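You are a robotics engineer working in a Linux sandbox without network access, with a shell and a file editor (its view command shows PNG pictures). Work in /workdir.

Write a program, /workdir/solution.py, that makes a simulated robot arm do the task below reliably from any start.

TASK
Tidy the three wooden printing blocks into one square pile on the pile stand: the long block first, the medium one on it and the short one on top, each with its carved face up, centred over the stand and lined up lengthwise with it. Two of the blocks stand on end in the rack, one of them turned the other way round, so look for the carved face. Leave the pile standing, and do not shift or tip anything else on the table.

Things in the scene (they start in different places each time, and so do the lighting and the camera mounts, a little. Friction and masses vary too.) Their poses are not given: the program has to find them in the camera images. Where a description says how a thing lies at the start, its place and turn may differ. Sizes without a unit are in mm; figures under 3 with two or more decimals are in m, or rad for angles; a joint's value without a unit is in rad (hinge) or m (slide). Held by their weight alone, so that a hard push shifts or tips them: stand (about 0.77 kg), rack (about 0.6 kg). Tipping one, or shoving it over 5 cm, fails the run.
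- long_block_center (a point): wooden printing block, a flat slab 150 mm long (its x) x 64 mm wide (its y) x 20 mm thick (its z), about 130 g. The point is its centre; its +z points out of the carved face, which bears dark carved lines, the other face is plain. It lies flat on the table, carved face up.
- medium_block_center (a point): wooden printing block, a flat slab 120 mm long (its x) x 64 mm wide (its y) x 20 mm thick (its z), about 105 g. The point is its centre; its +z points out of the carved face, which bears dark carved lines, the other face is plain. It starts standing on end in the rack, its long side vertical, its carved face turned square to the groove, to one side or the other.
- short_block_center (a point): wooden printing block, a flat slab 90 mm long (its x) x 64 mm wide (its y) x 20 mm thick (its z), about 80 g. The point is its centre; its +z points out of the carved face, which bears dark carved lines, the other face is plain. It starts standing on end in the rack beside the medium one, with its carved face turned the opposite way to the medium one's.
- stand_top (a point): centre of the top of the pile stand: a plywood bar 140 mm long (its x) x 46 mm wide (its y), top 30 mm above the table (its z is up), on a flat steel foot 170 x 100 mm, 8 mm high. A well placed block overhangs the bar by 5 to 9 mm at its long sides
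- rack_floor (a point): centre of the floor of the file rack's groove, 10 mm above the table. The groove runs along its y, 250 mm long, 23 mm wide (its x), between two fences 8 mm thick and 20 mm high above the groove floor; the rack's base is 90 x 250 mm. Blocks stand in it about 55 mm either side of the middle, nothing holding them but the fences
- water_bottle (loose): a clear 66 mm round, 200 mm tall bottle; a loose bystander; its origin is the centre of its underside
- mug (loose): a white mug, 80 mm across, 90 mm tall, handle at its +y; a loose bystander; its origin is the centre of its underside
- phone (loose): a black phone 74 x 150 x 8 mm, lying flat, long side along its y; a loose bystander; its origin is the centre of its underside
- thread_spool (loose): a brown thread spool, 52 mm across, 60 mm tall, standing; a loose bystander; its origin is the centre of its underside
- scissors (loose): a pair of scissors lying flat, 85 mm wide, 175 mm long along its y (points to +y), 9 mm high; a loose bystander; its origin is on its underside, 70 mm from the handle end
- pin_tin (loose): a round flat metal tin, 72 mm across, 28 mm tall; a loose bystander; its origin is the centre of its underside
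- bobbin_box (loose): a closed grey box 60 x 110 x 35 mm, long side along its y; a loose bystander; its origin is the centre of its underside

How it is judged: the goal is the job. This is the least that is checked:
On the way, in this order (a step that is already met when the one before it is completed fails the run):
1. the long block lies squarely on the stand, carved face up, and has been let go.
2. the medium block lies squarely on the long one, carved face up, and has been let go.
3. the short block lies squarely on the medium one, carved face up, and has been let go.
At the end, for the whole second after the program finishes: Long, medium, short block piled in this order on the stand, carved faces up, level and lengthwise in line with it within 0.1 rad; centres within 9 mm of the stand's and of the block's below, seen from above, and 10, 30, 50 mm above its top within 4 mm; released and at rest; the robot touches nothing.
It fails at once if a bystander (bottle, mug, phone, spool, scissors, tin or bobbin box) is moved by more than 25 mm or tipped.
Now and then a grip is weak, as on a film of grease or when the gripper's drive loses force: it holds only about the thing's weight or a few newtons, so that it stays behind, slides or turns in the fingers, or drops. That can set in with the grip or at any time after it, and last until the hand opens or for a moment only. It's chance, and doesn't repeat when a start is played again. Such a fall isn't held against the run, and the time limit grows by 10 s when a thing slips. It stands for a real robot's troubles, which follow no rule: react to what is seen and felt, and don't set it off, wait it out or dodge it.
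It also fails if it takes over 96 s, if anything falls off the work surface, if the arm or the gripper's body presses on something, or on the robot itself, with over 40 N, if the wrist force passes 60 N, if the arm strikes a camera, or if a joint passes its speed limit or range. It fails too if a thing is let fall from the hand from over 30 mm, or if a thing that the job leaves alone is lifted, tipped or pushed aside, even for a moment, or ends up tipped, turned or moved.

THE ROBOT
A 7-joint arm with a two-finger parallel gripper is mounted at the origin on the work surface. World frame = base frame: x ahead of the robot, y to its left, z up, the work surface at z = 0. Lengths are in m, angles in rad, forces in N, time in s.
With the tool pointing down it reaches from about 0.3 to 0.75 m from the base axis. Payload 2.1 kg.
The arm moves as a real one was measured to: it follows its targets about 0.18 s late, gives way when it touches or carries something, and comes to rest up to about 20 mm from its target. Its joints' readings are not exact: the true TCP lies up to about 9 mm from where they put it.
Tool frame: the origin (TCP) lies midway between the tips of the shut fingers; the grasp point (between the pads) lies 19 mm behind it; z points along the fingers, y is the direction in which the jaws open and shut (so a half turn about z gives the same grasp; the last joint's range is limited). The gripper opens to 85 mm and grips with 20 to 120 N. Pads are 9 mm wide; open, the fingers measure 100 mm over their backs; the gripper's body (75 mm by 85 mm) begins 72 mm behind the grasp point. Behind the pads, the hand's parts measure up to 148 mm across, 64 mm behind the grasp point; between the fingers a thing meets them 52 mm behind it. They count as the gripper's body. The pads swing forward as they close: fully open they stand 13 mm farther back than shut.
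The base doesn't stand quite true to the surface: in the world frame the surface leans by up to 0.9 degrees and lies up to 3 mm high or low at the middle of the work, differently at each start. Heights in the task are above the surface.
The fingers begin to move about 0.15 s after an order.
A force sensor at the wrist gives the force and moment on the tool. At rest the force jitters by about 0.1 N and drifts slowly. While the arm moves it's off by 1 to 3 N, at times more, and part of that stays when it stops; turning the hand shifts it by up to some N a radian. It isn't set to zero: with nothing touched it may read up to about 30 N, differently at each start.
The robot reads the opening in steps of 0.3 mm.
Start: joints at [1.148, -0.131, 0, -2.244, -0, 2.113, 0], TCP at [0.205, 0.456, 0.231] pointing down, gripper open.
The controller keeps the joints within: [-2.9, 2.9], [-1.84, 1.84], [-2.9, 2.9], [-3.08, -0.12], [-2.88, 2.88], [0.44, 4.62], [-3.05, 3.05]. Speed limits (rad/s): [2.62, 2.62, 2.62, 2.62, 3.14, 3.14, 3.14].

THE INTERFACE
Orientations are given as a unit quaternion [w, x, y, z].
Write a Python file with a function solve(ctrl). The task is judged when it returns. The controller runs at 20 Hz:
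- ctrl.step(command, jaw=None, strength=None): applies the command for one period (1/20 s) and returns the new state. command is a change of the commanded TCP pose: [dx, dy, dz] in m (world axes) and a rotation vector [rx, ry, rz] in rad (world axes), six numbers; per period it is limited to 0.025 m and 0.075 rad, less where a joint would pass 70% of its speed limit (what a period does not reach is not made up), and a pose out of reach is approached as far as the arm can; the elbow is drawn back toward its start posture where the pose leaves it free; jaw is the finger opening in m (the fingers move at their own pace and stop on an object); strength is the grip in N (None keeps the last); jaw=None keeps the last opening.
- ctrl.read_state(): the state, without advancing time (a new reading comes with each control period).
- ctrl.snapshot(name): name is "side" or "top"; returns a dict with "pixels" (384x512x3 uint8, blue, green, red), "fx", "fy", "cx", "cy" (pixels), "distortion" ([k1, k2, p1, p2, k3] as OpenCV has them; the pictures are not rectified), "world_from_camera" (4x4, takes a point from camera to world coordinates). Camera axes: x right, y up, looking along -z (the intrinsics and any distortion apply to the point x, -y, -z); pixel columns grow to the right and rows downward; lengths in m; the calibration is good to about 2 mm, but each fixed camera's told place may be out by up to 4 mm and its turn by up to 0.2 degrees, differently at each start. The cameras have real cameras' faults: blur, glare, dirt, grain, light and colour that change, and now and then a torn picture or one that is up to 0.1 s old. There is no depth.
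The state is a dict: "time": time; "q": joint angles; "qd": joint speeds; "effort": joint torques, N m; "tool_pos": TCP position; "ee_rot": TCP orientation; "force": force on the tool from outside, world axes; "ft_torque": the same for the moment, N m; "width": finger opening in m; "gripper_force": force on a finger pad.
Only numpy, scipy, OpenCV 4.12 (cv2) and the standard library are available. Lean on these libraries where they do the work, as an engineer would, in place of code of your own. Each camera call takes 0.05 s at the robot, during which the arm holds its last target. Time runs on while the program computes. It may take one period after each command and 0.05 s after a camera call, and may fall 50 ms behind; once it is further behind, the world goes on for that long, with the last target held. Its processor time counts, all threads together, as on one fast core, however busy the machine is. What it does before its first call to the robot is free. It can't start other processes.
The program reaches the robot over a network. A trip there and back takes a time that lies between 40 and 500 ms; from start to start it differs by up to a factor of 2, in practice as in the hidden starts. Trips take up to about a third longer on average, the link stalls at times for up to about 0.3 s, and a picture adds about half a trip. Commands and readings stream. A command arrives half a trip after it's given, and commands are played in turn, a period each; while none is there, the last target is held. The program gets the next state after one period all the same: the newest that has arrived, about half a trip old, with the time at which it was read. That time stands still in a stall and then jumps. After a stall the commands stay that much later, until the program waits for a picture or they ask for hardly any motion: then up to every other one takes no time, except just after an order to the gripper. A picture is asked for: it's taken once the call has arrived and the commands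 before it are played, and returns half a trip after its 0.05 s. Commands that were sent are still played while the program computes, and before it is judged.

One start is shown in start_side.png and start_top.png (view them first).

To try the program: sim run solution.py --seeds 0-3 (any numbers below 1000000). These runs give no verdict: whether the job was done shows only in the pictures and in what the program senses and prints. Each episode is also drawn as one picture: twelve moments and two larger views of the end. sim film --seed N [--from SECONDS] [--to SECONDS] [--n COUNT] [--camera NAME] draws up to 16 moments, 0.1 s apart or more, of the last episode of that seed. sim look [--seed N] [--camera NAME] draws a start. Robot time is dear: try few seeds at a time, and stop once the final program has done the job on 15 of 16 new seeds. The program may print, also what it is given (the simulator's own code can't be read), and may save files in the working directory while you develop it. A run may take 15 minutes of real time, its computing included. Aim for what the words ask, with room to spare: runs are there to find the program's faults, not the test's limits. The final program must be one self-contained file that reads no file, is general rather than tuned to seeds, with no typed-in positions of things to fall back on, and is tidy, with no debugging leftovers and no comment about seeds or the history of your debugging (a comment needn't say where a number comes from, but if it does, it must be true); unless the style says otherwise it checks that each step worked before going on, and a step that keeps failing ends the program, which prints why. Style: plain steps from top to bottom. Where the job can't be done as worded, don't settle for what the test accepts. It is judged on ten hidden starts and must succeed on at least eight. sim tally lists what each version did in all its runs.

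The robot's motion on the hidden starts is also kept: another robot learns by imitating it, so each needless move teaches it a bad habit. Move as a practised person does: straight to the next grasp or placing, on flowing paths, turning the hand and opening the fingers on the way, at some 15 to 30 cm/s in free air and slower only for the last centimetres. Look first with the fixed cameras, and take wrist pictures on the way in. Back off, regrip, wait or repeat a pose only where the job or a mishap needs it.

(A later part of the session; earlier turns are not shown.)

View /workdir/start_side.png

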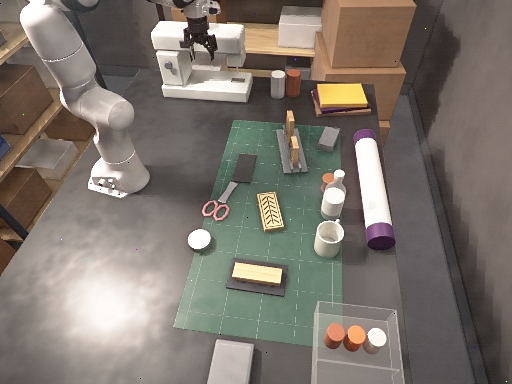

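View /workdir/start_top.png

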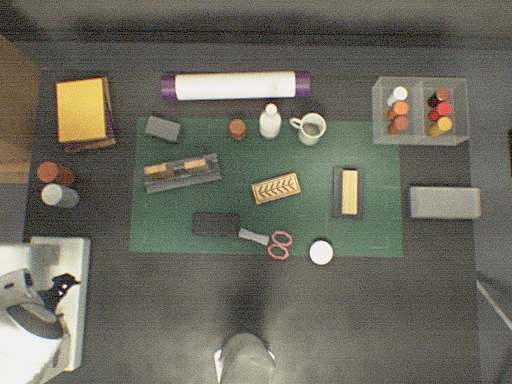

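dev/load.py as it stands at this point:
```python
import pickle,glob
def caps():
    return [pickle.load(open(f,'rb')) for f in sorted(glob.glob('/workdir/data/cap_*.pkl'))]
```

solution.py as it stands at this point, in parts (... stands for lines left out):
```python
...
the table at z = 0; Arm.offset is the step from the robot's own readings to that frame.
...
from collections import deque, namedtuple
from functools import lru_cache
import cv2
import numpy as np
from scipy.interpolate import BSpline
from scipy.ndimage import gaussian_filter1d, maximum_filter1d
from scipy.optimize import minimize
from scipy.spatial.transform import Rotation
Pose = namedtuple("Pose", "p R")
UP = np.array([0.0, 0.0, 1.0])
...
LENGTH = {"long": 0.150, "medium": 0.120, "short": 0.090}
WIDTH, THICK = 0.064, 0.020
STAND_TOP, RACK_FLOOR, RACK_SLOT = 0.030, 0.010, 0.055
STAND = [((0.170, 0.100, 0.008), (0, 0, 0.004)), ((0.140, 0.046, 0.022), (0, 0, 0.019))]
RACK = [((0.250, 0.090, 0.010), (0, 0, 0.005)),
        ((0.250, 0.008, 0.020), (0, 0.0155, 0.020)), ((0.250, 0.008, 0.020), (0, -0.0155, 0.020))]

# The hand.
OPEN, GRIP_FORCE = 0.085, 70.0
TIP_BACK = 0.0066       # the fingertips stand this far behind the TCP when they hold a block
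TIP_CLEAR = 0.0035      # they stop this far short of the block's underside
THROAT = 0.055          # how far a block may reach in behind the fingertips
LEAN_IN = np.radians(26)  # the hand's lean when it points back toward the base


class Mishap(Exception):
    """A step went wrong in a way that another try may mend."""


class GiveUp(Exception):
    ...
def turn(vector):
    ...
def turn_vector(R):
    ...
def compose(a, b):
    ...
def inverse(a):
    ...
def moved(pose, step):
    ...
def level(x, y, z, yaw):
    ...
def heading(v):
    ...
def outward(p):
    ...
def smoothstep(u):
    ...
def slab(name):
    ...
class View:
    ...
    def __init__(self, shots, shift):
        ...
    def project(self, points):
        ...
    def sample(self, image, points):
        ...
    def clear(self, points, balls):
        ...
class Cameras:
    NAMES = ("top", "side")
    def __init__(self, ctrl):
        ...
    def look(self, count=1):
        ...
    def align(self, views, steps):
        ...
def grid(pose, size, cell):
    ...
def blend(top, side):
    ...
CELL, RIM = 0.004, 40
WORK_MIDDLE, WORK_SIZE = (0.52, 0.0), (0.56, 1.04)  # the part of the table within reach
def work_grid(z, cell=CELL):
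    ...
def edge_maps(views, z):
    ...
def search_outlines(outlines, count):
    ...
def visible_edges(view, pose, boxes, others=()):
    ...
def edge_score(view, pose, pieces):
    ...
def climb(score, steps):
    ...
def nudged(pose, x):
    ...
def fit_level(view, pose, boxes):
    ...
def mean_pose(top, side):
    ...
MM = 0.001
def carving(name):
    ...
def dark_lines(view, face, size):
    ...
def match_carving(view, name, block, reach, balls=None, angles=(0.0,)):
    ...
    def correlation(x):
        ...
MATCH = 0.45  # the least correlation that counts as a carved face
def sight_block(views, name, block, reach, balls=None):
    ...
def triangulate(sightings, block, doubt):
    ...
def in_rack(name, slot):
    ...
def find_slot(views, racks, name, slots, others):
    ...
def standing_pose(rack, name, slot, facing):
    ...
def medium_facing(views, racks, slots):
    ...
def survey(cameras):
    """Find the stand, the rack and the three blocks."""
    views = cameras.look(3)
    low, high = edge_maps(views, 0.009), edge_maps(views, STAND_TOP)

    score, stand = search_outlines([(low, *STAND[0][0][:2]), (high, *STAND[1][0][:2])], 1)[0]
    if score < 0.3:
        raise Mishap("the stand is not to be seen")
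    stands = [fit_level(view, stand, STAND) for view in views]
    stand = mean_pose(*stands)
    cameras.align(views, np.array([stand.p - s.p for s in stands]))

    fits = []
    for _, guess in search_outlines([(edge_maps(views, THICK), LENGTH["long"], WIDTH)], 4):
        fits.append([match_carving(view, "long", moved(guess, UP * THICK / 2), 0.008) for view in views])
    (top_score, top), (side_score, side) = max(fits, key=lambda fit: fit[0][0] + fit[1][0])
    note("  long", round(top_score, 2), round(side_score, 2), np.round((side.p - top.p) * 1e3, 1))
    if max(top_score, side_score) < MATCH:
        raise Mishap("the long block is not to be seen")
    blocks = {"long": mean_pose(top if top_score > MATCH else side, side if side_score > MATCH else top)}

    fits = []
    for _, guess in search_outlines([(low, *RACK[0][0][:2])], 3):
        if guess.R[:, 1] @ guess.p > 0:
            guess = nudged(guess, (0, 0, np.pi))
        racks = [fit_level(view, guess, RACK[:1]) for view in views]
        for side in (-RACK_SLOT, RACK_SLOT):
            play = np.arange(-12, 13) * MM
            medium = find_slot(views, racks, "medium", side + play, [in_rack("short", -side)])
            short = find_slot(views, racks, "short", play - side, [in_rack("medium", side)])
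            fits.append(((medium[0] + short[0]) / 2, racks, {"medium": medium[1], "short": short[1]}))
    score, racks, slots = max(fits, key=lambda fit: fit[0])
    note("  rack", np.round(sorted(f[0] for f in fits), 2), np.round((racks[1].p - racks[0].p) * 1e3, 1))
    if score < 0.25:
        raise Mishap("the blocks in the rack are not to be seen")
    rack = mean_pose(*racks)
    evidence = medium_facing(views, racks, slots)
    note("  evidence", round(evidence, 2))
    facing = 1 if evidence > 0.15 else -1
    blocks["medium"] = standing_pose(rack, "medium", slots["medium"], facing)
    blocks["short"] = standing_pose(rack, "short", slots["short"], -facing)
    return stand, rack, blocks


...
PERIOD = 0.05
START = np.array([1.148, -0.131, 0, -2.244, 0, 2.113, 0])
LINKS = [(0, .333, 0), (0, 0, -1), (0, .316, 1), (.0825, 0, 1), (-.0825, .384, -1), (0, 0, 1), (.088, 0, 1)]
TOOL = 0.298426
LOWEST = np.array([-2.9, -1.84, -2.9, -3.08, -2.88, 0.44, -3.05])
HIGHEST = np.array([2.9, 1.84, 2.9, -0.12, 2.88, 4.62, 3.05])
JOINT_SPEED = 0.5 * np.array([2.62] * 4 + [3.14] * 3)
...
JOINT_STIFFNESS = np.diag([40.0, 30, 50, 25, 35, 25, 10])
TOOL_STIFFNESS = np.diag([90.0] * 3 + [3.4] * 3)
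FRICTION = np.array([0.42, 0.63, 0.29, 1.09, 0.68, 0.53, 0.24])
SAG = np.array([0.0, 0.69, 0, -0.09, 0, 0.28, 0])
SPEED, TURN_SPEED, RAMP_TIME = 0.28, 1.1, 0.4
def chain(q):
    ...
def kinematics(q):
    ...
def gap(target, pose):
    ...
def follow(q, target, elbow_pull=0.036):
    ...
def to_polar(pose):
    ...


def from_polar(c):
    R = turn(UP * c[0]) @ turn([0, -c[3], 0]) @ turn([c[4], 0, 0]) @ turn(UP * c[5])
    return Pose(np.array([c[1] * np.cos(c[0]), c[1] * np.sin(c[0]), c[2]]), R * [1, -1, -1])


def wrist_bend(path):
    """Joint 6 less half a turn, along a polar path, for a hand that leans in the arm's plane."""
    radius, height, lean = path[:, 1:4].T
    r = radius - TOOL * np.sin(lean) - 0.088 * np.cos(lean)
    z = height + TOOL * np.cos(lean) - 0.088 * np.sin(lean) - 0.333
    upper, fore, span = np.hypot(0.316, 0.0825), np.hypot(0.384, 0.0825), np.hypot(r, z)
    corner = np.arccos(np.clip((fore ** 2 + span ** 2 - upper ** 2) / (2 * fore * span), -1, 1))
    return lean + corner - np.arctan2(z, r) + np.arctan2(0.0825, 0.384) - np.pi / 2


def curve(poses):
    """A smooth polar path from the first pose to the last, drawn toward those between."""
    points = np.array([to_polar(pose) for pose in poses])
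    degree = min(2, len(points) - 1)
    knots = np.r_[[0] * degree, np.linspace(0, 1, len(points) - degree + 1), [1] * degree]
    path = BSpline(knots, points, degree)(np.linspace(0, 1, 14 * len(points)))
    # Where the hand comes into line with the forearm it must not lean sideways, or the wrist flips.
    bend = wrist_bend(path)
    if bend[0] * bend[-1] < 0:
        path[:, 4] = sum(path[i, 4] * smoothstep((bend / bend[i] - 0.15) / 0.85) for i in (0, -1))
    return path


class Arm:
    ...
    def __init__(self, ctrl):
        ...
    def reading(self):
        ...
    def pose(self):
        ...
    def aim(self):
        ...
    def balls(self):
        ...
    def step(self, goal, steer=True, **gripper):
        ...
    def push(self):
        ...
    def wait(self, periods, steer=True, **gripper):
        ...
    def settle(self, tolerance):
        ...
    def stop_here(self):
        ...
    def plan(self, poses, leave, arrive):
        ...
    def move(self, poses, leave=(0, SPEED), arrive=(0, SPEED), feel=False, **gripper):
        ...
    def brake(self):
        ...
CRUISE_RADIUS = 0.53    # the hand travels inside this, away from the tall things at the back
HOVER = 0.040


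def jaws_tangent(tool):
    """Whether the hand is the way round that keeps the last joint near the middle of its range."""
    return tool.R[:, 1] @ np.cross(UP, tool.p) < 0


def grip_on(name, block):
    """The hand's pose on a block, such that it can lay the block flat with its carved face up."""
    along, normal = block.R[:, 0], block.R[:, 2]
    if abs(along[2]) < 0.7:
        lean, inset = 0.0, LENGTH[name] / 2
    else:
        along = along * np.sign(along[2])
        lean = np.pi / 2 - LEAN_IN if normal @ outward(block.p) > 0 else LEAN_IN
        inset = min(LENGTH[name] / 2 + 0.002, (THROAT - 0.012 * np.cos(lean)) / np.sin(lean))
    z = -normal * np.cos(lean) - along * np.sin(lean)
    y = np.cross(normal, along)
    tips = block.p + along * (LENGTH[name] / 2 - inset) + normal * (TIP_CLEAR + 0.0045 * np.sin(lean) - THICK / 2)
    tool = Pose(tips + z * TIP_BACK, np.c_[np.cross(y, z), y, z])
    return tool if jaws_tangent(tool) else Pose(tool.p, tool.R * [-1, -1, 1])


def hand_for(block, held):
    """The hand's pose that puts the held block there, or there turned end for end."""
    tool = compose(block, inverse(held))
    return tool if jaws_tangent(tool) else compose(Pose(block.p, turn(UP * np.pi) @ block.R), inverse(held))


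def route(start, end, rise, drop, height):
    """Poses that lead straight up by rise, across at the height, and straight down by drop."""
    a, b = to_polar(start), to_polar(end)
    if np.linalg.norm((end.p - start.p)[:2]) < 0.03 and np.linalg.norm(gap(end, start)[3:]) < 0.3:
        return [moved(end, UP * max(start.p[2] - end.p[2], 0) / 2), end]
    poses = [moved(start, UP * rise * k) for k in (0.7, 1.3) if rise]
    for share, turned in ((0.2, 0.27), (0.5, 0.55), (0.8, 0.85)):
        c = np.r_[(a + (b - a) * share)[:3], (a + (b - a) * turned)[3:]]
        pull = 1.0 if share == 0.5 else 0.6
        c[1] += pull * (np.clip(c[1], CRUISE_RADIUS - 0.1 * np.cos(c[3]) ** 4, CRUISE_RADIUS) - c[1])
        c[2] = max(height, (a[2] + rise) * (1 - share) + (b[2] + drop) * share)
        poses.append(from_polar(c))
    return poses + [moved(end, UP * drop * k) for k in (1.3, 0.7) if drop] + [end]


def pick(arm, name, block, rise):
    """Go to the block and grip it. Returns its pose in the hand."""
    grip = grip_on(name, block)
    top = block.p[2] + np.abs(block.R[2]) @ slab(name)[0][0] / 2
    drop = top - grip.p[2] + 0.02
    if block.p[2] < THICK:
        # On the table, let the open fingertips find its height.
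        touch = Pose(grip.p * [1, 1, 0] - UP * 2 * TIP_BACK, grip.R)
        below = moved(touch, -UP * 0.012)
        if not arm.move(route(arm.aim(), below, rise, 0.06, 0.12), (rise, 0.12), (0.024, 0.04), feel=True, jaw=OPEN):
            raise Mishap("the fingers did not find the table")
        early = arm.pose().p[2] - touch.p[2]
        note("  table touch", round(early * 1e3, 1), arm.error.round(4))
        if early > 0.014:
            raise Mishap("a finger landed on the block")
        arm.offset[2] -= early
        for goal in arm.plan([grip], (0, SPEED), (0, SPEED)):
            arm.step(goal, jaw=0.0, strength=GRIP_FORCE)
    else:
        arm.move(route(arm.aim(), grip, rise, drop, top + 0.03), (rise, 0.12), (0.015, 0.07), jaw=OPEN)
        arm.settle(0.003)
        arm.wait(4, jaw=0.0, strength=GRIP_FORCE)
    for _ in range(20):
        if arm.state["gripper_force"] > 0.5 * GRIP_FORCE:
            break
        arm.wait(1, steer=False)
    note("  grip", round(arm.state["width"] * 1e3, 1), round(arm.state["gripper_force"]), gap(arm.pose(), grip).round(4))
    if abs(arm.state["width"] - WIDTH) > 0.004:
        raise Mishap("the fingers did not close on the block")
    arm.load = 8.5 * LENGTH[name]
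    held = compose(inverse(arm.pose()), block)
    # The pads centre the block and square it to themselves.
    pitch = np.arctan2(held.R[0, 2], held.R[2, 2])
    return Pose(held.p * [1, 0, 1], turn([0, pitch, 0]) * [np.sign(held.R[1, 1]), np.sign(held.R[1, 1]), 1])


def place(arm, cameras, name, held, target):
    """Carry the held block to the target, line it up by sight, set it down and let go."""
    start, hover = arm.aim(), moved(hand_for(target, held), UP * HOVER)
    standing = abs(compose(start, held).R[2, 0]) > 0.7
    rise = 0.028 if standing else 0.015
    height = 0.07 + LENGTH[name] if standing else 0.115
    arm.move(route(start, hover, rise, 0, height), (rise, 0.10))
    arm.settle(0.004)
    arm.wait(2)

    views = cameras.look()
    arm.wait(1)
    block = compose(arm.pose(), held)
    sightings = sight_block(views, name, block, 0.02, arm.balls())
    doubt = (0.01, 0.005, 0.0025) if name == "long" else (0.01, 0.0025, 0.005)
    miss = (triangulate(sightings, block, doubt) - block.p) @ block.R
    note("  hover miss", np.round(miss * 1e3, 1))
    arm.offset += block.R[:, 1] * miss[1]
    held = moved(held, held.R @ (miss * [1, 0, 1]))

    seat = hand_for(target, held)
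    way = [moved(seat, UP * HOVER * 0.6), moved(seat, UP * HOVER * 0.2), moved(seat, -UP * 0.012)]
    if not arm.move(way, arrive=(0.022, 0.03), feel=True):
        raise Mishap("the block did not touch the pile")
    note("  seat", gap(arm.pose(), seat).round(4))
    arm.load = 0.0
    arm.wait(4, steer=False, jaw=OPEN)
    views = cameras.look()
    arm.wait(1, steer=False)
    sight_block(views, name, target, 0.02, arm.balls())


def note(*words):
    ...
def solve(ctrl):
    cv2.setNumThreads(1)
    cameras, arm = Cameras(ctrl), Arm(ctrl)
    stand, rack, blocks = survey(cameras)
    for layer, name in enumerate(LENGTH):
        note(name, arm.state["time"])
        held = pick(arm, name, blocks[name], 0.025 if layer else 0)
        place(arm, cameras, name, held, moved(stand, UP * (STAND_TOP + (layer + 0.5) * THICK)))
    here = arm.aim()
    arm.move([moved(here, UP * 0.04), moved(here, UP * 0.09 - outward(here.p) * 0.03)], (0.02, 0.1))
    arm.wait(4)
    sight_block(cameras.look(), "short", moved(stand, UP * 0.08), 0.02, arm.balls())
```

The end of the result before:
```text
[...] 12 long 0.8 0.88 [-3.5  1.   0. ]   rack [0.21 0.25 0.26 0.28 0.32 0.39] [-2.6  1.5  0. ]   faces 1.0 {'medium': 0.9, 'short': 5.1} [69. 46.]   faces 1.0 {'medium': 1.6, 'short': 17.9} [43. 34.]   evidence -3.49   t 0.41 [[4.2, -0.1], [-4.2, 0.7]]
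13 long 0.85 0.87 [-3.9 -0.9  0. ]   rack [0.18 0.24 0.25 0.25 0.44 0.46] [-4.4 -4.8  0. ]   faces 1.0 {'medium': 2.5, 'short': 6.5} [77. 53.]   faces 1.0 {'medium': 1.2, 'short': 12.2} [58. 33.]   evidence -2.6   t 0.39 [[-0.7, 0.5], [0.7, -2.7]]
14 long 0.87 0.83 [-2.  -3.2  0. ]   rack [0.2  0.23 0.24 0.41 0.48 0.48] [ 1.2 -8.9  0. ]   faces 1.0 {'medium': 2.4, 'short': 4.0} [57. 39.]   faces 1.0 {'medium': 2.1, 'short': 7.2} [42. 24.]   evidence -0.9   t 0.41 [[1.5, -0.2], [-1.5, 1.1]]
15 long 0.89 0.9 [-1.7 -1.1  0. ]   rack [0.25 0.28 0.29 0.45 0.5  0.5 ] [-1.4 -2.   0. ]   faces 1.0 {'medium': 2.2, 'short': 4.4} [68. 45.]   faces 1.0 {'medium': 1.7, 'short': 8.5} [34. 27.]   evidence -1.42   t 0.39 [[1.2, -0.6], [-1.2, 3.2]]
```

```bash
cd /workdir/dev; cat > t_motion.py <<'E'
import sys,time,pickle; sys.path.insert(0,'/workdir')
import solution as S, numpy as np
from scipy.spatial.transform import Rotation as Rot
np.set_printoptions(precision=2,suppress=True,linewidth=200)
VM=np.array([2.62]*4+[3.14]*3)
class Fake:
    def __init__(s,fr=1,k=.036):
        s.qc=S.START.copy(); s.q=S.START.copy(); s.v=np.zeros(7); s.hist=[s.qc]*5; s.t=0; s.fr=fr; s.k=k; s.Q=[]; s.sat=0; s.P=[]
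    def read_state(s):
        p=S.kinematics(s.q)[0]
        return dict(time=s.t,q=s.q,tool_pos=p.p,ee_rot=Rot.from_matrix(p.R).as_quat(scalar_first=True),force=np.zeros(3),width=.064,gripper_force=70)
    def step(s,d,**k):
        p=S.kinematics(s.qc)[0]; qn=S.follow(s.qc,S.Pose(p.p+d[:3],S.turn(d[3:])@p.R),s.k)[0]
        dq=qn-s.qc; m=np.max(abs(dq)/(VM*.035)); s.sat=max(s.sat,m); s.qc=s.qc+dq/max(1,m); s.hist.append(s.qc)
        c=.64*s.hist[-5]+.36*s.hist[-6]; J=S.kinematics(s.q)[1]
        K=S.JOINT_STIFFNESS+J.T@S.TOOL_STIFFNESS@J; D=np.diag([4,6,5,5,3,2,1.])*.53+.025*J.T@(np.r_[[37]*3,[2]*3][:,None]*J)+.025*K
        for _ in range(2):
            tau=K@(c-s.q)+S.SAG
            for it in range(3):
                for j in range(7):
                    r=tau[j]-D[j]@s.v+D[j,j]*s.v[j]; s.v[j]=np.sign(r)*max(abs(r)-s.fr*S.FRICTION[j],0)/D[j,j]
            s.q=s.q+.025*s.v
        s.t+=.05; s.Q.append(s.q); s.P.append(S.kinematics(s.q)[0].p); return s.read_state()
def run(stand,blocks,fr=1,k=.036):
    c=Fake(fr,k); arm=S.Arm(c); errs=[]
    def err(): errs.append(np.linalg.norm(S.gap(arm.goal,arm.reading())[:3])*1e3)
    for layer,name in enumerate(S.LENGTH):
        b=blocks[name]; g=S.grip_on(name,b); top=b.p[2]+np.abs(b.R[2])@S.slab(name)[0][0]/2; rise=.025*(layer>0)
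        arm.move(S.route(arm.aim(),g,rise,top-g.p[2]+.02 if layer else .06,top+.03 if layer else .12),(rise,.12),(.015,.07)); arm.settle(.003); arm.wait(6); err()
        held=S.compose(S.inverse(g),b); seat=S.hand_for(S.moved(stand,S.UP*(.04+.02*layer)),held); rise=.028 if layer else .015
        arm.move(S.route(arm.aim(),S.moved(seat,S.UP*.04),rise,0,.07+S.LENGTH[name] if layer else .115),(rise,.1)); arm.settle(.004); arm.wait(6)
        arm.move([seat],arrive=(.02,.03)); arm.wait(6); err()
    Q=np.array(c.Q); W=np.array([S.chain(q)[4,:3,3] for q in Q])
    return 't %.1f sat %.2f margin %s q5 %.2f wz %.3f wr %.3f err %s'%(c.t,c.sat,np.minimum(Q-S.LOWEST,S.HIGHEST-Q).min(0)[3:],abs(Q[:,4]).max(),W[:,2].min(),np.hypot(W[:,0],W[:,1]).min(),np.round(errs,1)),c
if __name__=='__main__':
  for i,(st,rk,bl) in enumerate(pickle.load(open('/workdir/data/scenes.pkl','rb'))):
    bl={k:S.Pose(*v) for k,v in bl.items()}
    if len(sys.argv)>1:
        for n in('medium','short'): bl[n]=S.Pose(bl[n].p,bl[n].R*[1,-1,-1])
    try: print(i,run(S.Pose(*st),bl,[.75,1,1.3][i%3],[.03,.045][i%2])[0])
    except S.Mishap as e: print(i,e)
E
python3 t_motion.py; python3 t_motion.py flip
```

```text
0 the path is out of the arm's reach
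1 t 24.2 sat 0.75 margin [0.18 2.63 0.06 2.55] q5 0.25 wz 0.104 wr 0.228 err [0.6 0.9 0.9 0.6 1.5 1.6]
2 t 25.2 sat 0.74 margin [0.17 2.56 0.04 2.78] q5 0.32 wz 0.103 wr 0.232 err [1.6 0.5 1.6 0.7 0.8 4.9]
3 t 24.2 sat 0.75 margin [0.24 2.29 0.18 2.75] q5 0.59 wz 0.102 wr 0.233 err [1.4 2.1 1.9 1.5 1.4 1.6]
4 t 26.0 sat 0.73 margin [0.24 2.17 0.23 2.25] q5 0.71 wz 0.103 wr 0.236 err [0.5 1.  1.1 0.3 1.2 0.8]
5 t 27.0 sat 0.75 margin [0.3  2.46 0.21 2.74] q5 0.42 wz 0.103 wr 0.253 err [1.6 0.9 1.8 0.6 1.  5. ]
6 the path is out of the arm's reach
7 the path is out of the arm's reach
8 the path is out of the arm's reach
9 t 24.7 sat 0.72 margin [0.24 2.44 0.2  2.74] q5 0.44 wz 0.103 wr 0.233 err [1.5 1.9 1.6 0.4 1.4 1.6]
10 t 26.8 sat 0.76 margin [0.25 1.54 0.04 2.17] q5 1.34 wz 0.103 wr 0.240 err [0.6 0.8 1.2 0.2 0.9 0.8]
11 the path is out of the arm's reach
12 t 24.0 sat 0.83 margin [0.2  2.35 0.1  2.67] q5 0.53 wz 0.102 wr 0.236 err [1.  2.1 1.4 1.2 1.3 1.3]
13 t 25.6 sat 0.78 margin [0.27 1.68 0.26 2.31] q5 1.20 wz 0.102 wr 0.249 err [0.5 0.5 1.7 0.7 0.6 1. ]
14 t 28.2 sat 0.78 margin [0.25 1.59 0.08 2.22] q5 1.29 wz 0.103 wr 0.242 err [1.4 1.9 1.6 4.9 0.7 4.6]
15 t 24.0 sat 0.85 margin [0.19 2.27 0.1  2.74] q5 0.61 wz 0.102 wr 0.238 err [1.1 2.1 1.7 1.  1.2 1.4]
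0 t 24.2 sat 0.74 margin [0.15 2.37 0.05 2.21] q5 0.51 wz 0.115 wr 0.232 err [1.1 2.  1.2 1.4 1.7 0.9]
1 t 24.5 sat 1.03 margin [0.2  2.37 0.12 2.55] q5 0.51 wz 0.116 wr 0.248 err [0.6 0.9 1.3 1.6 1.3 0.5]
2 t 25.7 sat 0.92 margin [0.19 2.26 0.09 2.92] q5 0.62 wz 0.115 wr 0.237 err [1.6 0.5 1.9 4.2 2.2 1.5]
3 t 24.4 sat 0.79 margin [0.22 2.28 0.22 2.75] q5 0.60 wz 0.115 wr 0.268 err [1.4 2.1 1.9 1.5 0.8 0.4]
4 t 26.2 sat 0.74 margin [0.24 2.14 0.26 2.25] q5 0.74 wz 0.116 wr 0.274 err [0.5 1.  1.5 1.2 2.4 0.3]
5 t 26.3 sat 0.86 margin [0.28 2.46 0.32 2.74] q5 0.42 wz 0.116 wr 0.287 err [1.6 0.9 1.6 4.5 3.  0.8]
6 t 24.6 sat 0.75 margin [0.14 2.55 0.01 2.91] q5 0.33 wz 0.115 wr 0.213 err [1.4 1.1 1.9 1.4 1.  1.1]
7 t 25.7 sat 0.82 margin [0.18 1.61 0.09 2.26] q5 1.27 wz 0.116 wr 0.247 err [0.6 0.5 0.4 1.3 1.6 2.4]
8 the path is out of the arm's reach
9 t 24.8 sat 0.75 margin [0.24 2.43 0.25 2.74] q5 0.45 wz 0.115 wr 0.272 err [1.5 1.9 1.6 1.4 1.2 0.2]
10 t 26.9 sat 0.74 margin [0.22 1.53 0.13 2.17] q5 1.35 wz 0.115 wr 0.264 err [0.6 0.8 1.5 1.1 1.6 1.2]
11 the path is out of the arm's reach
12 t 24.4 sat 0.98 margin [0.22 2.34 0.15 2.67] q5 0.54 wz 0.115 wr 0.266 err [1.  2.1 1.6 1.5 2.  0.6]
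13 t 25.7 sat 1.07 margin [0.26 1.66 0.29 2.31] q5 1.22 wz 0.116 wr 0.279 err [0.5 0.5 1.3 1.3 2.9 0.2]
14 t 27.3 sat 0.90 margin [0.2  1.61 0.13 2.22] q5 1.27 wz 0.116 wr 0.252 err [1.4 1.9 2.4 3.  1.6 1. ]
15 t 24.0 sat 0.87 margin [0.22 2.27 0.15 2.74] q5 0.61 wz 0.115 wr 0.265 err [1.1 2.1 1.2 1.5 1.5 0.5]
```

```bash
cd /workdir/dev; cat > t3.py <<'E'
import sys,pickle; sys.path.insert(0,'/workdir')
import solution as S, numpy as np
for r in np.arange(.44,.70,.02):
    s='r %.2f'%r
    for z in(.055,.08,.1):
        th=np.arange(0,80.); b=S.wrist_bend(np.c_[th*0,th*0+r,th*0+z,np.radians(th)])+np.pi
        s+='  out(z%.2f) %d'%(z,th[b<4.55].max())
    for z in(.075,.11):
        th=np.radians(np.arange(0,80.)); rw=r+S.TOOL*np.sin(th)-.088*np.cos(th); zw=z+S.TOOL*np.cos(th)+.088*np.sin(th)-.333
        s+='  in(z%.2f) %d %d'%(z,np.degrees(th[np.hypot(rw,zw)<.70].max()),np.degrees(th[np.hypot(rw,zw)<.71].max()))
    print(s)
for i,(st,rk,bl) in enumerate(pickle.load(open('/workdir/data/scenes.pkl','rb'))):
    print(i,'stand r %.3f'%np.hypot(*st[0][:2]),'d %.0f'%((np.degrees(S.heading(st[1][:,0])-S.heading(st[0]))+90)%180-90),*['%s %.3f d %.0f'%(n,np.hypot(*bl[n][0][:2]),(np.degrees(S.heading(bl[n][1][:,2])-S.heading(bl[n][0]))+90)%180-90) for n in('medium','short')])
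E
python3 t3.py
```

```text
r 0.44  out(z0.06) 53  out(z0.08) 55  out(z0.10) 56  in(z0.07) 71 74  in(z0.11) 72 75
r 0.46  out(z0.06) 55  out(z0.08) 56  out(z0.10) 58  in(z0.07) 66 68  in(z0.11) 66 69
r 0.48  out(z0.06) 56  out(z0.08) 58  out(z0.10) 60  in(z0.07) 61 63  in(z0.11) 61 64
r 0.50  out(z0.06) 58  out(z0.08) 60  out(z0.10) 61  in(z0.07) 56 58  in(z0.11) 56 58
r 0.52  out(z0.06) 60  out(z0.08) 62  out(z0.10) 63  in(z0.07) 51 54  in(z0.11) 51 53
r 0.54  out(z0.06) 62  out(z0.08) 63  out(z0.10) 65  in(z0.07) 47 49  in(z0.11) 47 49
r 0.56  out(z0.06) 64  out(z0.08) 65  out(z0.10) 66  in(z0.07) 43 45  in(z0.11) 42 44
r 0.58  out(z0.06) 66  out(z0.08) 67  out(z0.10) 68  in(z0.07) 38 41  in(z0.11) 38 40
r 0.60  out(z0.06) 68  out(z0.08) 69  out(z0.10) 70  in(z0.07) 34 36  in(z0.11) 34 36
r 0.62  out(z0.06) 70  out(z0.08) 71  out(z0.10) 72  in(z0.07) 31 33  in(z0.11) 29 32
r 0.64  out(z0.06) 72  out(z0.08) 73  out(z0.10) 74  in(z0.07) 27 29  in(z0.11) 26 28
r 0.66  out(z0.06) 74  out(z0.08) 75  out(z0.10) 76  in(z0.07) 23 25  in(z0.11) 22 24
r 0.68  out(z0.06) 76  out(z0.08) 77  out(z0.10) 78  in(z0.07) 19 21  in(z0.11) 19 20
0 stand r 0.554 d -3 medium 0.515 d 15 short 0.497 d 2
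1 stand r 0.551 d -7 medium 0.571 d 15 short 0.552 d 4
2 stand r 0.544 d -5 medium 0.560 d -19 short 0.534 d -9
3 stand r 0.580 d 17 medium 0.598 d 6 short 0.598 d -6
4 stand r 0.591 d 21 medium 0.623 d 1 short 0.631 d -9
5 stand r 0.638 d -12 medium 0.637 d -10 short 0.627 d -0
6 stand r 0.512 d -5 medium 0.592 d 9 short 0.586 d -3
7 stand r 0.560 d 41 medium 0.513 d -21 short 0.486 d -9
8 stand r 0.507 d -6 medium 0.495 d 3 short 0.502 d -10
9 stand r 0.606 d 12 medium 0.612 d -2 short 0.626 d -12
10 stand r 0.644 d 44 medium 0.559 d -14 short 0.542 d -3
11 stand r 0.489 d 1 medium 0.551 d 4 short 0.556 d -8
12 stand r 0.554 d -15 medium 0.599 d -2 short 0.606 d 9
13 stand r 0.580 d 39 medium 0.633 d 7 short 0.630 d -3
14 stand r 0.581 d 42 medium 0.559 d 5 short 0.561 d -7
15 stand r 0.544 d -18 medium 0.608 d -10 short 0.598 d 1
```

```bash
cd /workdir/dev; cat > t4.py <<'E'
import sys,pickle,cv2; sys.path.insert(0,'/workdir')
import solution as S, numpy as np
from load import *
sc=pickle.load(open('/workdir/data/scenes.pkl','rb')); ims=[]
for i,c in enumerate(caps()):
    V=[S.View([d for n,d in c['snaps'] if n==nm],np.zeros(3)) for nm in('top','side')]
    g=S.grid(S.level(.73,0,.2,0),(.2,.36),.002); m=[]
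    for v in V:
        a=v.sample(v.grey,g); m.append(cv2.GaussianBlur(a,(0,0),4)-cv2.GaussianBlur(a,(0,0),14))
    m=np.minimum(*m); y,x=np.unravel_index(m.argmax(),m.shape); b=g[y,x]
    st=sc[i][0]; u=st[1][:,0]*np.sign(st[1][0,0]); d=b-st[0]
    md=sc[i][2]['medium']; n=md[1][:,2]; e=b-md[0]
    print(i,b[:2].round(3),'stand: ahead %.3f lateral %.3f'%(d@u,np.cross(u,d)[2]),' medium ahead %.3f lat %.3f'%(e@n,np.cross(n,e)[2]))
E
python3 t4.py
```

```text
0 [ 0.701 -0.099] stand: ahead 0.143 lateral 0.102  medium ahead 0.107 lat -0.235
1 [ 0.779 -0.109] stand: ahead 0.204 lateral 0.167  medium ahead 0.092 lat -0.301
2 [ 0.711 -0.001] stand: ahead 0.156 lateral 0.088  medium ahead 0.179 lat -0.262
3 [ 0.729 -0.029] stand: ahead 0.167 lateral 0.057  medium ahead 0.084 lat -0.208
4 [ 0.731 -0.079] stand: ahead 0.176 lateral 0.330  medium ahead 0.063 lat -0.252
5 [ 0.735 -0.025] stand: ahead 0.066 lateral 0.122  medium ahead 0.077 lat -0.326
6 [ 0.743 -0.061] stand: ahead 0.223 lateral 0.085  medium ahead 0.054 lat -0.292
7 [ 0.731 -0.053] stand: ahead 0.304 lateral 0.272  medium ahead 0.248 lat -0.275
8 [ 0.725 -0.033] stand: ahead 0.200 lateral 0.125  medium ahead 0.200 lat -0.191
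9 [ 0.777 -0.123] stand: ahead 0.187 lateral 0.243  medium ahead 0.131 lat -0.282
10 [ 0.747 -0.001] stand: ahead 0.279 lateral 0.388  medium ahead 0.198 lat -0.241
11 [ 0.755 -0.031] stand: ahead 0.258 lateral 0.123  medium ahead 0.120 lat -0.311
12 [ 0.733 -0.057] stand: ahead 0.155 lateral 0.111  medium ahead 0.061 lat -0.346
13 [ 0.731 -0.087] stand: ahead 0.254 lateral 0.155  medium ahead 0.011 lat -0.288
14 [ 0.769 -0.037] stand: ahead 0.329 lateral 0.268  medium ahead 0.147 lat -0.263
15 [ 0.761 -0.071] stand: ahead 0.208 lateral 0.073  medium ahead 0.100 lat -0.415
```

```bash
cd /workdir; python3 - <<'E'
s=open('solution.py').read()
s=s.replace('''LEAN_IN = np.radians(26)  # the hand's lean when it points back toward the base
''','''LEAN_IN = np.radians(27)       # the hand's usual lean when it points back toward the base
MOST_LEAN_IN = np.radians(31)  # more would bring it over the tall things behind the stand
MOST_LEAN_OUT = np.radians(68)  # more would bring the wrist near the table
''')
old=s[s.index('def wrist_bend'):s.index('def curve')]
s=s.replace(old,'''def wrist(radius, height, lean):
    """For a hand that leans in the arm's plane: the wrist's distance from the shoulder, and joint 6."""
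    r = radius - TOOL * np.sin(lean) - 0.088 * np.cos(lean)
    z = height + TOOL * np.cos(lean) - 0.088 * np.sin(lean) - 0.333
    upper, fore, span = np.hypot(0.316, 0.0825), np.hypot(0.384, 0.0825), np.hypot(r, z)
    corner = np.arccos(np.clip((fore ** 2 + span ** 2 - upper ** 2) / (2 * fore * span), -1, 1))
    return span, lean + corner - np.arctan2(z, r) + np.arctan2(0.0825, 0.384) + np.pi / 2


def lean_limits(p):
    """How far the hand can lean inward and outward with its TCP at p."""
    leans = np.radians(np.arange(-45, 75, 0.5))
    span, joint = wrist(np.hypot(p[0], p[1]), p[2], leans)
    possible = leans[(span < 0.702) & (joint < HIGHEST[5] - 0.09)]
    if not len(possible):
        raise GiveUp("a block lies out of reach")
    return -possible.min(), min(possible.max(), MOST_LEAN_OUT)


''')
s=s.replace("bend = wrist_bend(path)","bend = wrist(*path[:, 1:4].T)[1] - np.pi")
s=s.replace('''def grip_on(name, block):
    """The hand's pose on a block, such that it can lay the block flat with its carved face up."""''','''def grip_on(name, block, target):
    """The hand's pose on a block, such that it can lay it on the target with its carved face up."""''')
s=s.replace('''        lean = np.pi / 2 - LEAN_IN if normal @ outward(block.p) > 0 else LEAN_IN
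''','''        # The hand's leans here and at the target, one inward and one outward, add up to a quarter turn.
        (in_here, out_here), (in_there, out_there) = lean_limits(block.p), lean_limits(target.p)
        if normal @ outward(block.p) > 0:
            lean = np.pi / 2 - min(max(LEAN_IN, np.pi / 2 - out_there), in_here)
        else:
            lean = max(min(LEAN_IN, in_there), np.pi / 2 - out_here)
''')
old=s[s.index('def hand_for'):s.index('def route')]
s=s.replace(old,old+'''def seat_for(name, target, held):
    """The hand's pose that lays the held block on the target, and the block's slope there.

    Where the hand cannot lean far enough, the block is set down one end first."""
    tool = hand_for(target, held)
    lean = np.arctan2(-tool.R[:, 2] @ np.cross(tool.R[:, 1], UP), -tool.R[2, 2])
    most_in, most_out = lean_limits(tool.p)
    slope = np.clip(lean, -min(most_in, MOST_LEAN_IN), most_out) - lean
    sloped = Pose(target.p + UP * LENGTH[name] / 2 * abs(np.sin(slope)), turn(tool.R[:, 1] * slope) @ target.R)
    return hand_for(sloped, held), slope


''')
s=s.replace("def pick(arm, name, block, rise):","def pick(arm, name, block, target, rise):").replace("grip_on(name, block)\n","grip_on(name, block, target)\n")
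s=s.replace("moved(hand_for(target, held), UP * HOVER)","moved(seat_for(name, target, held)[0], UP * HOVER)").replace("    seat = hand_for(target, held)\n","    seat, slope = seat_for(name, target, held)\n    note('  slope', slope)\n")
s=s.replace('''        held = pick(arm, name, blocks[name], 0.025 if layer else 0)
        place(arm, cameras, name, held, moved(stand, UP * (STAND_TOP + (layer + 0.5) * THICK)))''','''        target = moved(stand, UP * (STAND_TOP + (layer + 0.5) * THICK))
        held = pick(arm, name, blocks[name], target, 0.025 if layer else 0)
        place(arm, cameras, name, held, target)''')
s=s.replace('''        c[1] += pull * (np.clip(c[1], CRUISE_RADIUS - 0.1 * np.cos(c[3]) ** 4, CRUISE_RADIUS) - c[1])
''','''        # A hand that leans far outward needs room for the wrist; any other keeps to the near side.
        far = smoothstep((c[3] - 0.5) / 0.6)
        c[1] += pull * (np.clip(c[1], 0.35 + 0.18 * far, CRUISE_RADIUS + 0.06 * far) - c[1])
''')
s=s.replace("evidence > 0.15","evidence > 0")
open('solution.py','w').write(s)
s=open('dev/t_motion.py').read()
s=s.replace("g=S.grip_on(name,b)","tg=S.moved(stand,S.UP*(.04+.02*layer)); g=S.grip_on(name,b,tg)").replace("seat=S.hand_for(S.moved(stand,S.UP*(.04+.02*layer)),held)","seat,sl=S.seat_for(name,tg,held); sls.append(round(float(np.degrees(sl))))").replace("errs=[]","errs=[]; sls=[]").replace("np.round(errs,1)),c","np.round(errs,1))+str(sls),c")
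open('dev/t_motion.py','w').write(s)
E
cat > dev/run.py <<'E'
import sys,pickle,time,traceback; sys.path.insert(0,'/workdir')
import numpy as np, solution as S
np.set_printoptions(suppress=True,linewidth=200)
class Spy:
    def __init__(s,c): s.c=c; s.log=[]; s.snaps=[]; s.arm=None
    def read_state(s): return s.c.read_state()
    def step(s,d,**k):
        st=s.c.step(d,**k); a=s.arm
        s.log.append(dict(d=np.array(d),k=k,st=st,goal=tuple(a.goal),trim=a.trim.copy(),lead=a.lead.copy(),q=a.q,off=a.offset.copy(),load=a.load)); return st
    def snapshot(s,n):
        d=s.c.snapshot(n); s.snaps.append((n,d,len(s.log),s.c.read_state())); return d
def solve(ctrl):
    spy=Spy(ctrl); init=S.Arm.__init__
    def f(self,c): init(self,c); spy.arm=self
    S.Arm.__init__=f
    try: S.solve(spy)
    except Exception: print(traceback.format_exc()[-700:])
    S.Arm.__init__=init
    n='/workdir/data/run_%d.pkl'%(time.time()*10%1e7); print(n)
    pickle.dump(dict(log=spy.log,snaps=spy.snaps),open(n,'wb'))
E
cd dev; python3 t_motion.py & python3 t_motion.py flip > f.txt; wait; cat f.txt
```

```text
0 t 23.9 sat 0.74 margin [0.13 2.57 0.09 2.21] q5 0.31 wz 0.110 wr 0.205 err [1.1 2.  2.  1.5 1.3 1.6][0, 0, 2]
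1 t 24.3 sat 0.83 margin [0.22 2.62 0.11 2.55] q5 0.26 wz 0.112 wr 0.247 err [0.6 0.9 0.9 0.6 1.5 1.6][0, 0, 0]
2 t 25.2 sat 0.74 margin [0.2  2.56 0.1  2.78] q5 0.32 wz 0.117 wr 0.235 err [1.6 0.5 1.8 0.7 0.8 4.8][0, 0, 0]
3 t 24.2 sat 0.75 margin [0.28 2.29 0.21 2.75] q5 0.59 wz 0.107 wr 0.285 err [1.4 2.1 1.8 1.2 1.6 1.6][0, 0, 0]
4 t 26.1 sat 0.73 margin [0.31 2.17 0.26 2.25] q5 0.71 wz 0.109 wr 0.290 err [0.5 1.  1.7 0.4 1.3 0.8][0, 0, 0]
5 t 27.0 sat 0.75 margin [0.35 2.47 0.29 2.74] q5 0.41 wz 0.108 wr 0.302 err [1.6 0.9 1.6 0.7 0.8 3.9][0, 0, 0]
6 t 24.4 sat 0.75 margin [0.13 2.55 0.1  2.9 ] q5 0.33 wz 0.108 wr 0.213 err [1.4 1.1 1.8 0.6 1.3 1.5][0, 0, 0]
7 t 25.7 sat 0.77 margin [0.12 1.61 0.11 2.26] q5 1.27 wz 0.109 wr 0.203 err [0.6 0.5 1.4 2.2 1.4 1.3][0, 0, 2]
8 t 24.6 sat 0.74 margin [0.09 2.48 0.11 2.8 ] q5 0.40 wz 0.134 wr 0.204 err [1.4 1.2 1.4 0.8 0.7 5.4][0, -1, 1]
9 t 24.7 sat 0.72 margin [0.31 2.43 0.25 2.74] q5 0.45 wz 0.108 wr 0.287 err [1.5 1.9 1.7 0.5 1.4 1.7][0, 0, 0]
10 t 26.9 sat 0.75 margin [0.27 1.52 0.11 2.17] q5 1.36 wz 0.117 wr 0.245 err [0.6 0.8 1.2 1.4 1.4 0.8][0, 0, 1]
11 t 25.4 sat 0.75 margin [0.07 2.59 0.11 2.9 ] q5 0.29 wz 0.108 wr 0.187 err [1.4 2.  1.8 0.7 0.8 5.1][0, 0, 0]
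12 t 24.0 sat 0.88 margin [0.24 2.35 0.13 2.67] q5 0.53 wz 0.108 wr 0.270 err [1.  2.1 1.5 0.6 1.2 1.3][0, 0, 0]
13 t 25.7 sat 0.78 margin [0.32 1.66 0.29 2.31] q5 1.22 wz 0.108 wr 0.299 err [0.5 0.5 1.8 0.4 0.8 1. ][0, 0, 0]
14 t 27.9 sat 0.75 margin [0.31 1.59 0.11 2.22] q5 1.29 wz 0.108 wr 0.266 err [1.4 1.9 1.5 3.4 0.6 4.5][0, 0, 0]
15 t 24.1 sat 0.90 margin [0.23 2.26 0.16 2.74] q5 0.62 wz 0.108 wr 0.268 err [1.1 2.1 1.9 0.8 1.1 1.4][0, 0, 0]
0 t 24.1 sat 0.74 margin [0.16 2.36 0.14 2.21] q5 0.52 wz 0.130 wr 0.236 err [1.1 2.  1.5 1.3 1.9 1.1][0, 0, 0]
1 t 24.4 sat 1.22 margin [0.23 2.36 0.16 2.55] q5 0.52 wz 0.122 wr 0.251 err [0.6 0.9 1.4 1.6 1.2 1. ][0, 0, 0]
2 t 25.7 sat 1.05 margin [0.21 2.26 0.12 2.91] q5 0.62 wz 0.120 wr 0.240 err [1.6 0.5 1.9 4.1 2.1 1.3][0, 0, 0]
3 t 24.4 sat 0.75 margin [0.29 2.28 0.25 2.75] q5 0.60 wz 0.120 wr 0.290 err [1.4 2.1 1.9 1.5 0.8 0.2][0, 0, 0]
4 t 26.4 sat 0.73 margin [0.3  2.14 0.3  2.25] q5 0.74 wz 0.121 wr 0.294 err [0.5 1.  1.4 1.2 2.8 0.4][0, 0, 0]
5 t 26.3 sat 0.88 margin [0.33 2.47 0.35 2.74] q5 0.41 wz 0.121 wr 0.305 err [1.6 0.9 1.6 4.5 2.9 0.5][0, 0, 0]
6 t 24.5 sat 0.76 margin [0.15 2.55 0.11 2.91] q5 0.33 wz 0.120 wr 0.217 err [1.4 1.1 1.8 1.5 1.1 0.7][0, 0, 0]
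7 t 25.8 sat 0.82 margin [0.18 1.59 0.2  2.26] q5 1.29 wz 0.130 wr 0.249 err [0.6 0.5 0.2 1.4 1.6 2.1][0, 0, 0]
8 t 25.8 sat 0.74 margin [0.06 2.57 0.12 2.8 ] q5 0.31 wz 0.144 wr 0.193 err [1.4 1.2 2.  3.5 1.9 1.3][0, 0, 0]
9 t 24.8 sat 0.80 margin [0.29 2.44 0.28 2.74] q5 0.44 wz 0.120 wr 0.292 err [1.5 1.9 1.7 1.4 1.1 0.7][0, 0, 0]
10 t 26.9 sat 0.73 margin [0.27 1.49 0.15 2.17] q5 1.39 wz 0.118 wr 0.276 err [0.6 0.8 1.7 1.1 1.6 1.1][0, 0, 0]
11 t 25.9 sat 0.74 margin [0.09 2.64 0.12 2.9 ] q5 0.24 wz 0.121 wr 0.189 err [1.4 2.  1.7 3.4 1.3 0.7][0, 0, 0]
12 t 24.4 sat 1.33 margin [0.27 2.33 0.17 2.67] q5 0.55 wz 0.120 wr 0.276 err [1.  2.1 1.6 1.3 0.9 0.4][0, 0, 0]
13 t 25.7 sat 1.09 margin [0.31 1.64 0.32 2.31] q5 1.24 wz 0.121 wr 0.297 err [0.5 0.5 1.5 1.3 2.7 0.3][0, 0, 0]
14 t 27.5 sat 0.95 margin [0.26 1.6  0.16 2.22] q5 1.28 wz 0.121 wr 0.256 err [1.4 1.9 1.9 3.3 1.7 0.8][0, 0, 0]
15 t 24.0 sat 0.97 margin [0.25 2.27 0.18 2.74] q5 0.61 wz 0.120 wr 0.272 err [1.1 2.1 1.3 1.5 1.8 0.5][0, 0, 0]
```

```bash
cd /workdir; sim run dev/run.py --seeds 3
```

```text
seed 3: ran (25.27 s, 0.48 s of it while the program computed)
  peaks (forces smoothed over 0.04 s; joint_speed as a share of its limit): {'wrist_N': 12.88, 'joint_speed': 0.54}
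  printed:
      long 0.89 0.9 [0.4 0.7 0. ]
      rack [0.21 0.25 0.27 0.4  0.44 0.48] [-0.  -0.7  0. ]
      faces 1.0 {'medium': 2.6, 'short': 5.2} [67. 45.]
      faces 1.0 {'medium': 2.0, 'short': 7.4} [51. 29.]
      evidence -1.38
    long 0.0
      table touch 1.1 [-0.0018 -0.0037  0.0001 -0.0003 -0.0069 -0.0118]
      grip 60.9 77 [ 0.0054  0.0025 -0.0016  0.0043 -0.0061  0.0026]
      sight long [(0.0, [0.0, 0.0], np.float64(0.0)), (np.float64(0.81), [0.1, 2.2], np.float64(0.3))]
      hover miss [ 0.   1.8 -0.4]
      slope 0.0
      seat [ 0.0021 -0.0013  0.0011 -0.0015 -0.0008  0.0052]
      sight long [(0.0, [0.0, 0.0], np.float64(0.0)), (np.float64(0.84), [1.3, -0.5], np.float64(0.8))]
    medium 11.0583
      grip 63.3 40 [-0.0032 -0.0002 -0.0014 -0.0027  0.0093 -0.0004]
      sight medium [(np.float64(0.55), [0.6, 0.5], np.float64(-0.2)), (np.float64(0.49), [3.3, -0.7], np.float64(0.6))]
      hover miss [2.2 0.4 1.6]
      slope 0.0
      seat [ 0.0019 -0.0007  0.0001 -0.0036 -0.0022  0.0056]
      sight medium [(np.float64(0.51), [0.5, -0.3], np.float64(-0.1)), (np.float64(0.46), [0.0, -0.7], np.float64(1.6))]
    short 20.3583
      grip 59.9 77 [-0.0017 -0.0007  0.0023 -0.0037 -0.0045  0.0001]
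    Traceback (most recent call last):
      File "/workdir/dev/run.py", line 16, in solve
        try: S.solve(spy)
             ~~~~~~~^^^^^
      File "/workdir/solution.py", line 821, in solve
        held = pick(arm, name, blocks[name], target, 0.025 if layer else 0)
      File "/workdir/solution.py", line 769, in pick
        raise Mishap("the fingers did not close on the block")
    solution.Mishap: the fingers did not close on the block
    
    /workdir/data/run_2188422.pkl
seed 3 drawn, picture: /workdir/pics/film_18_3.png
1 run
```

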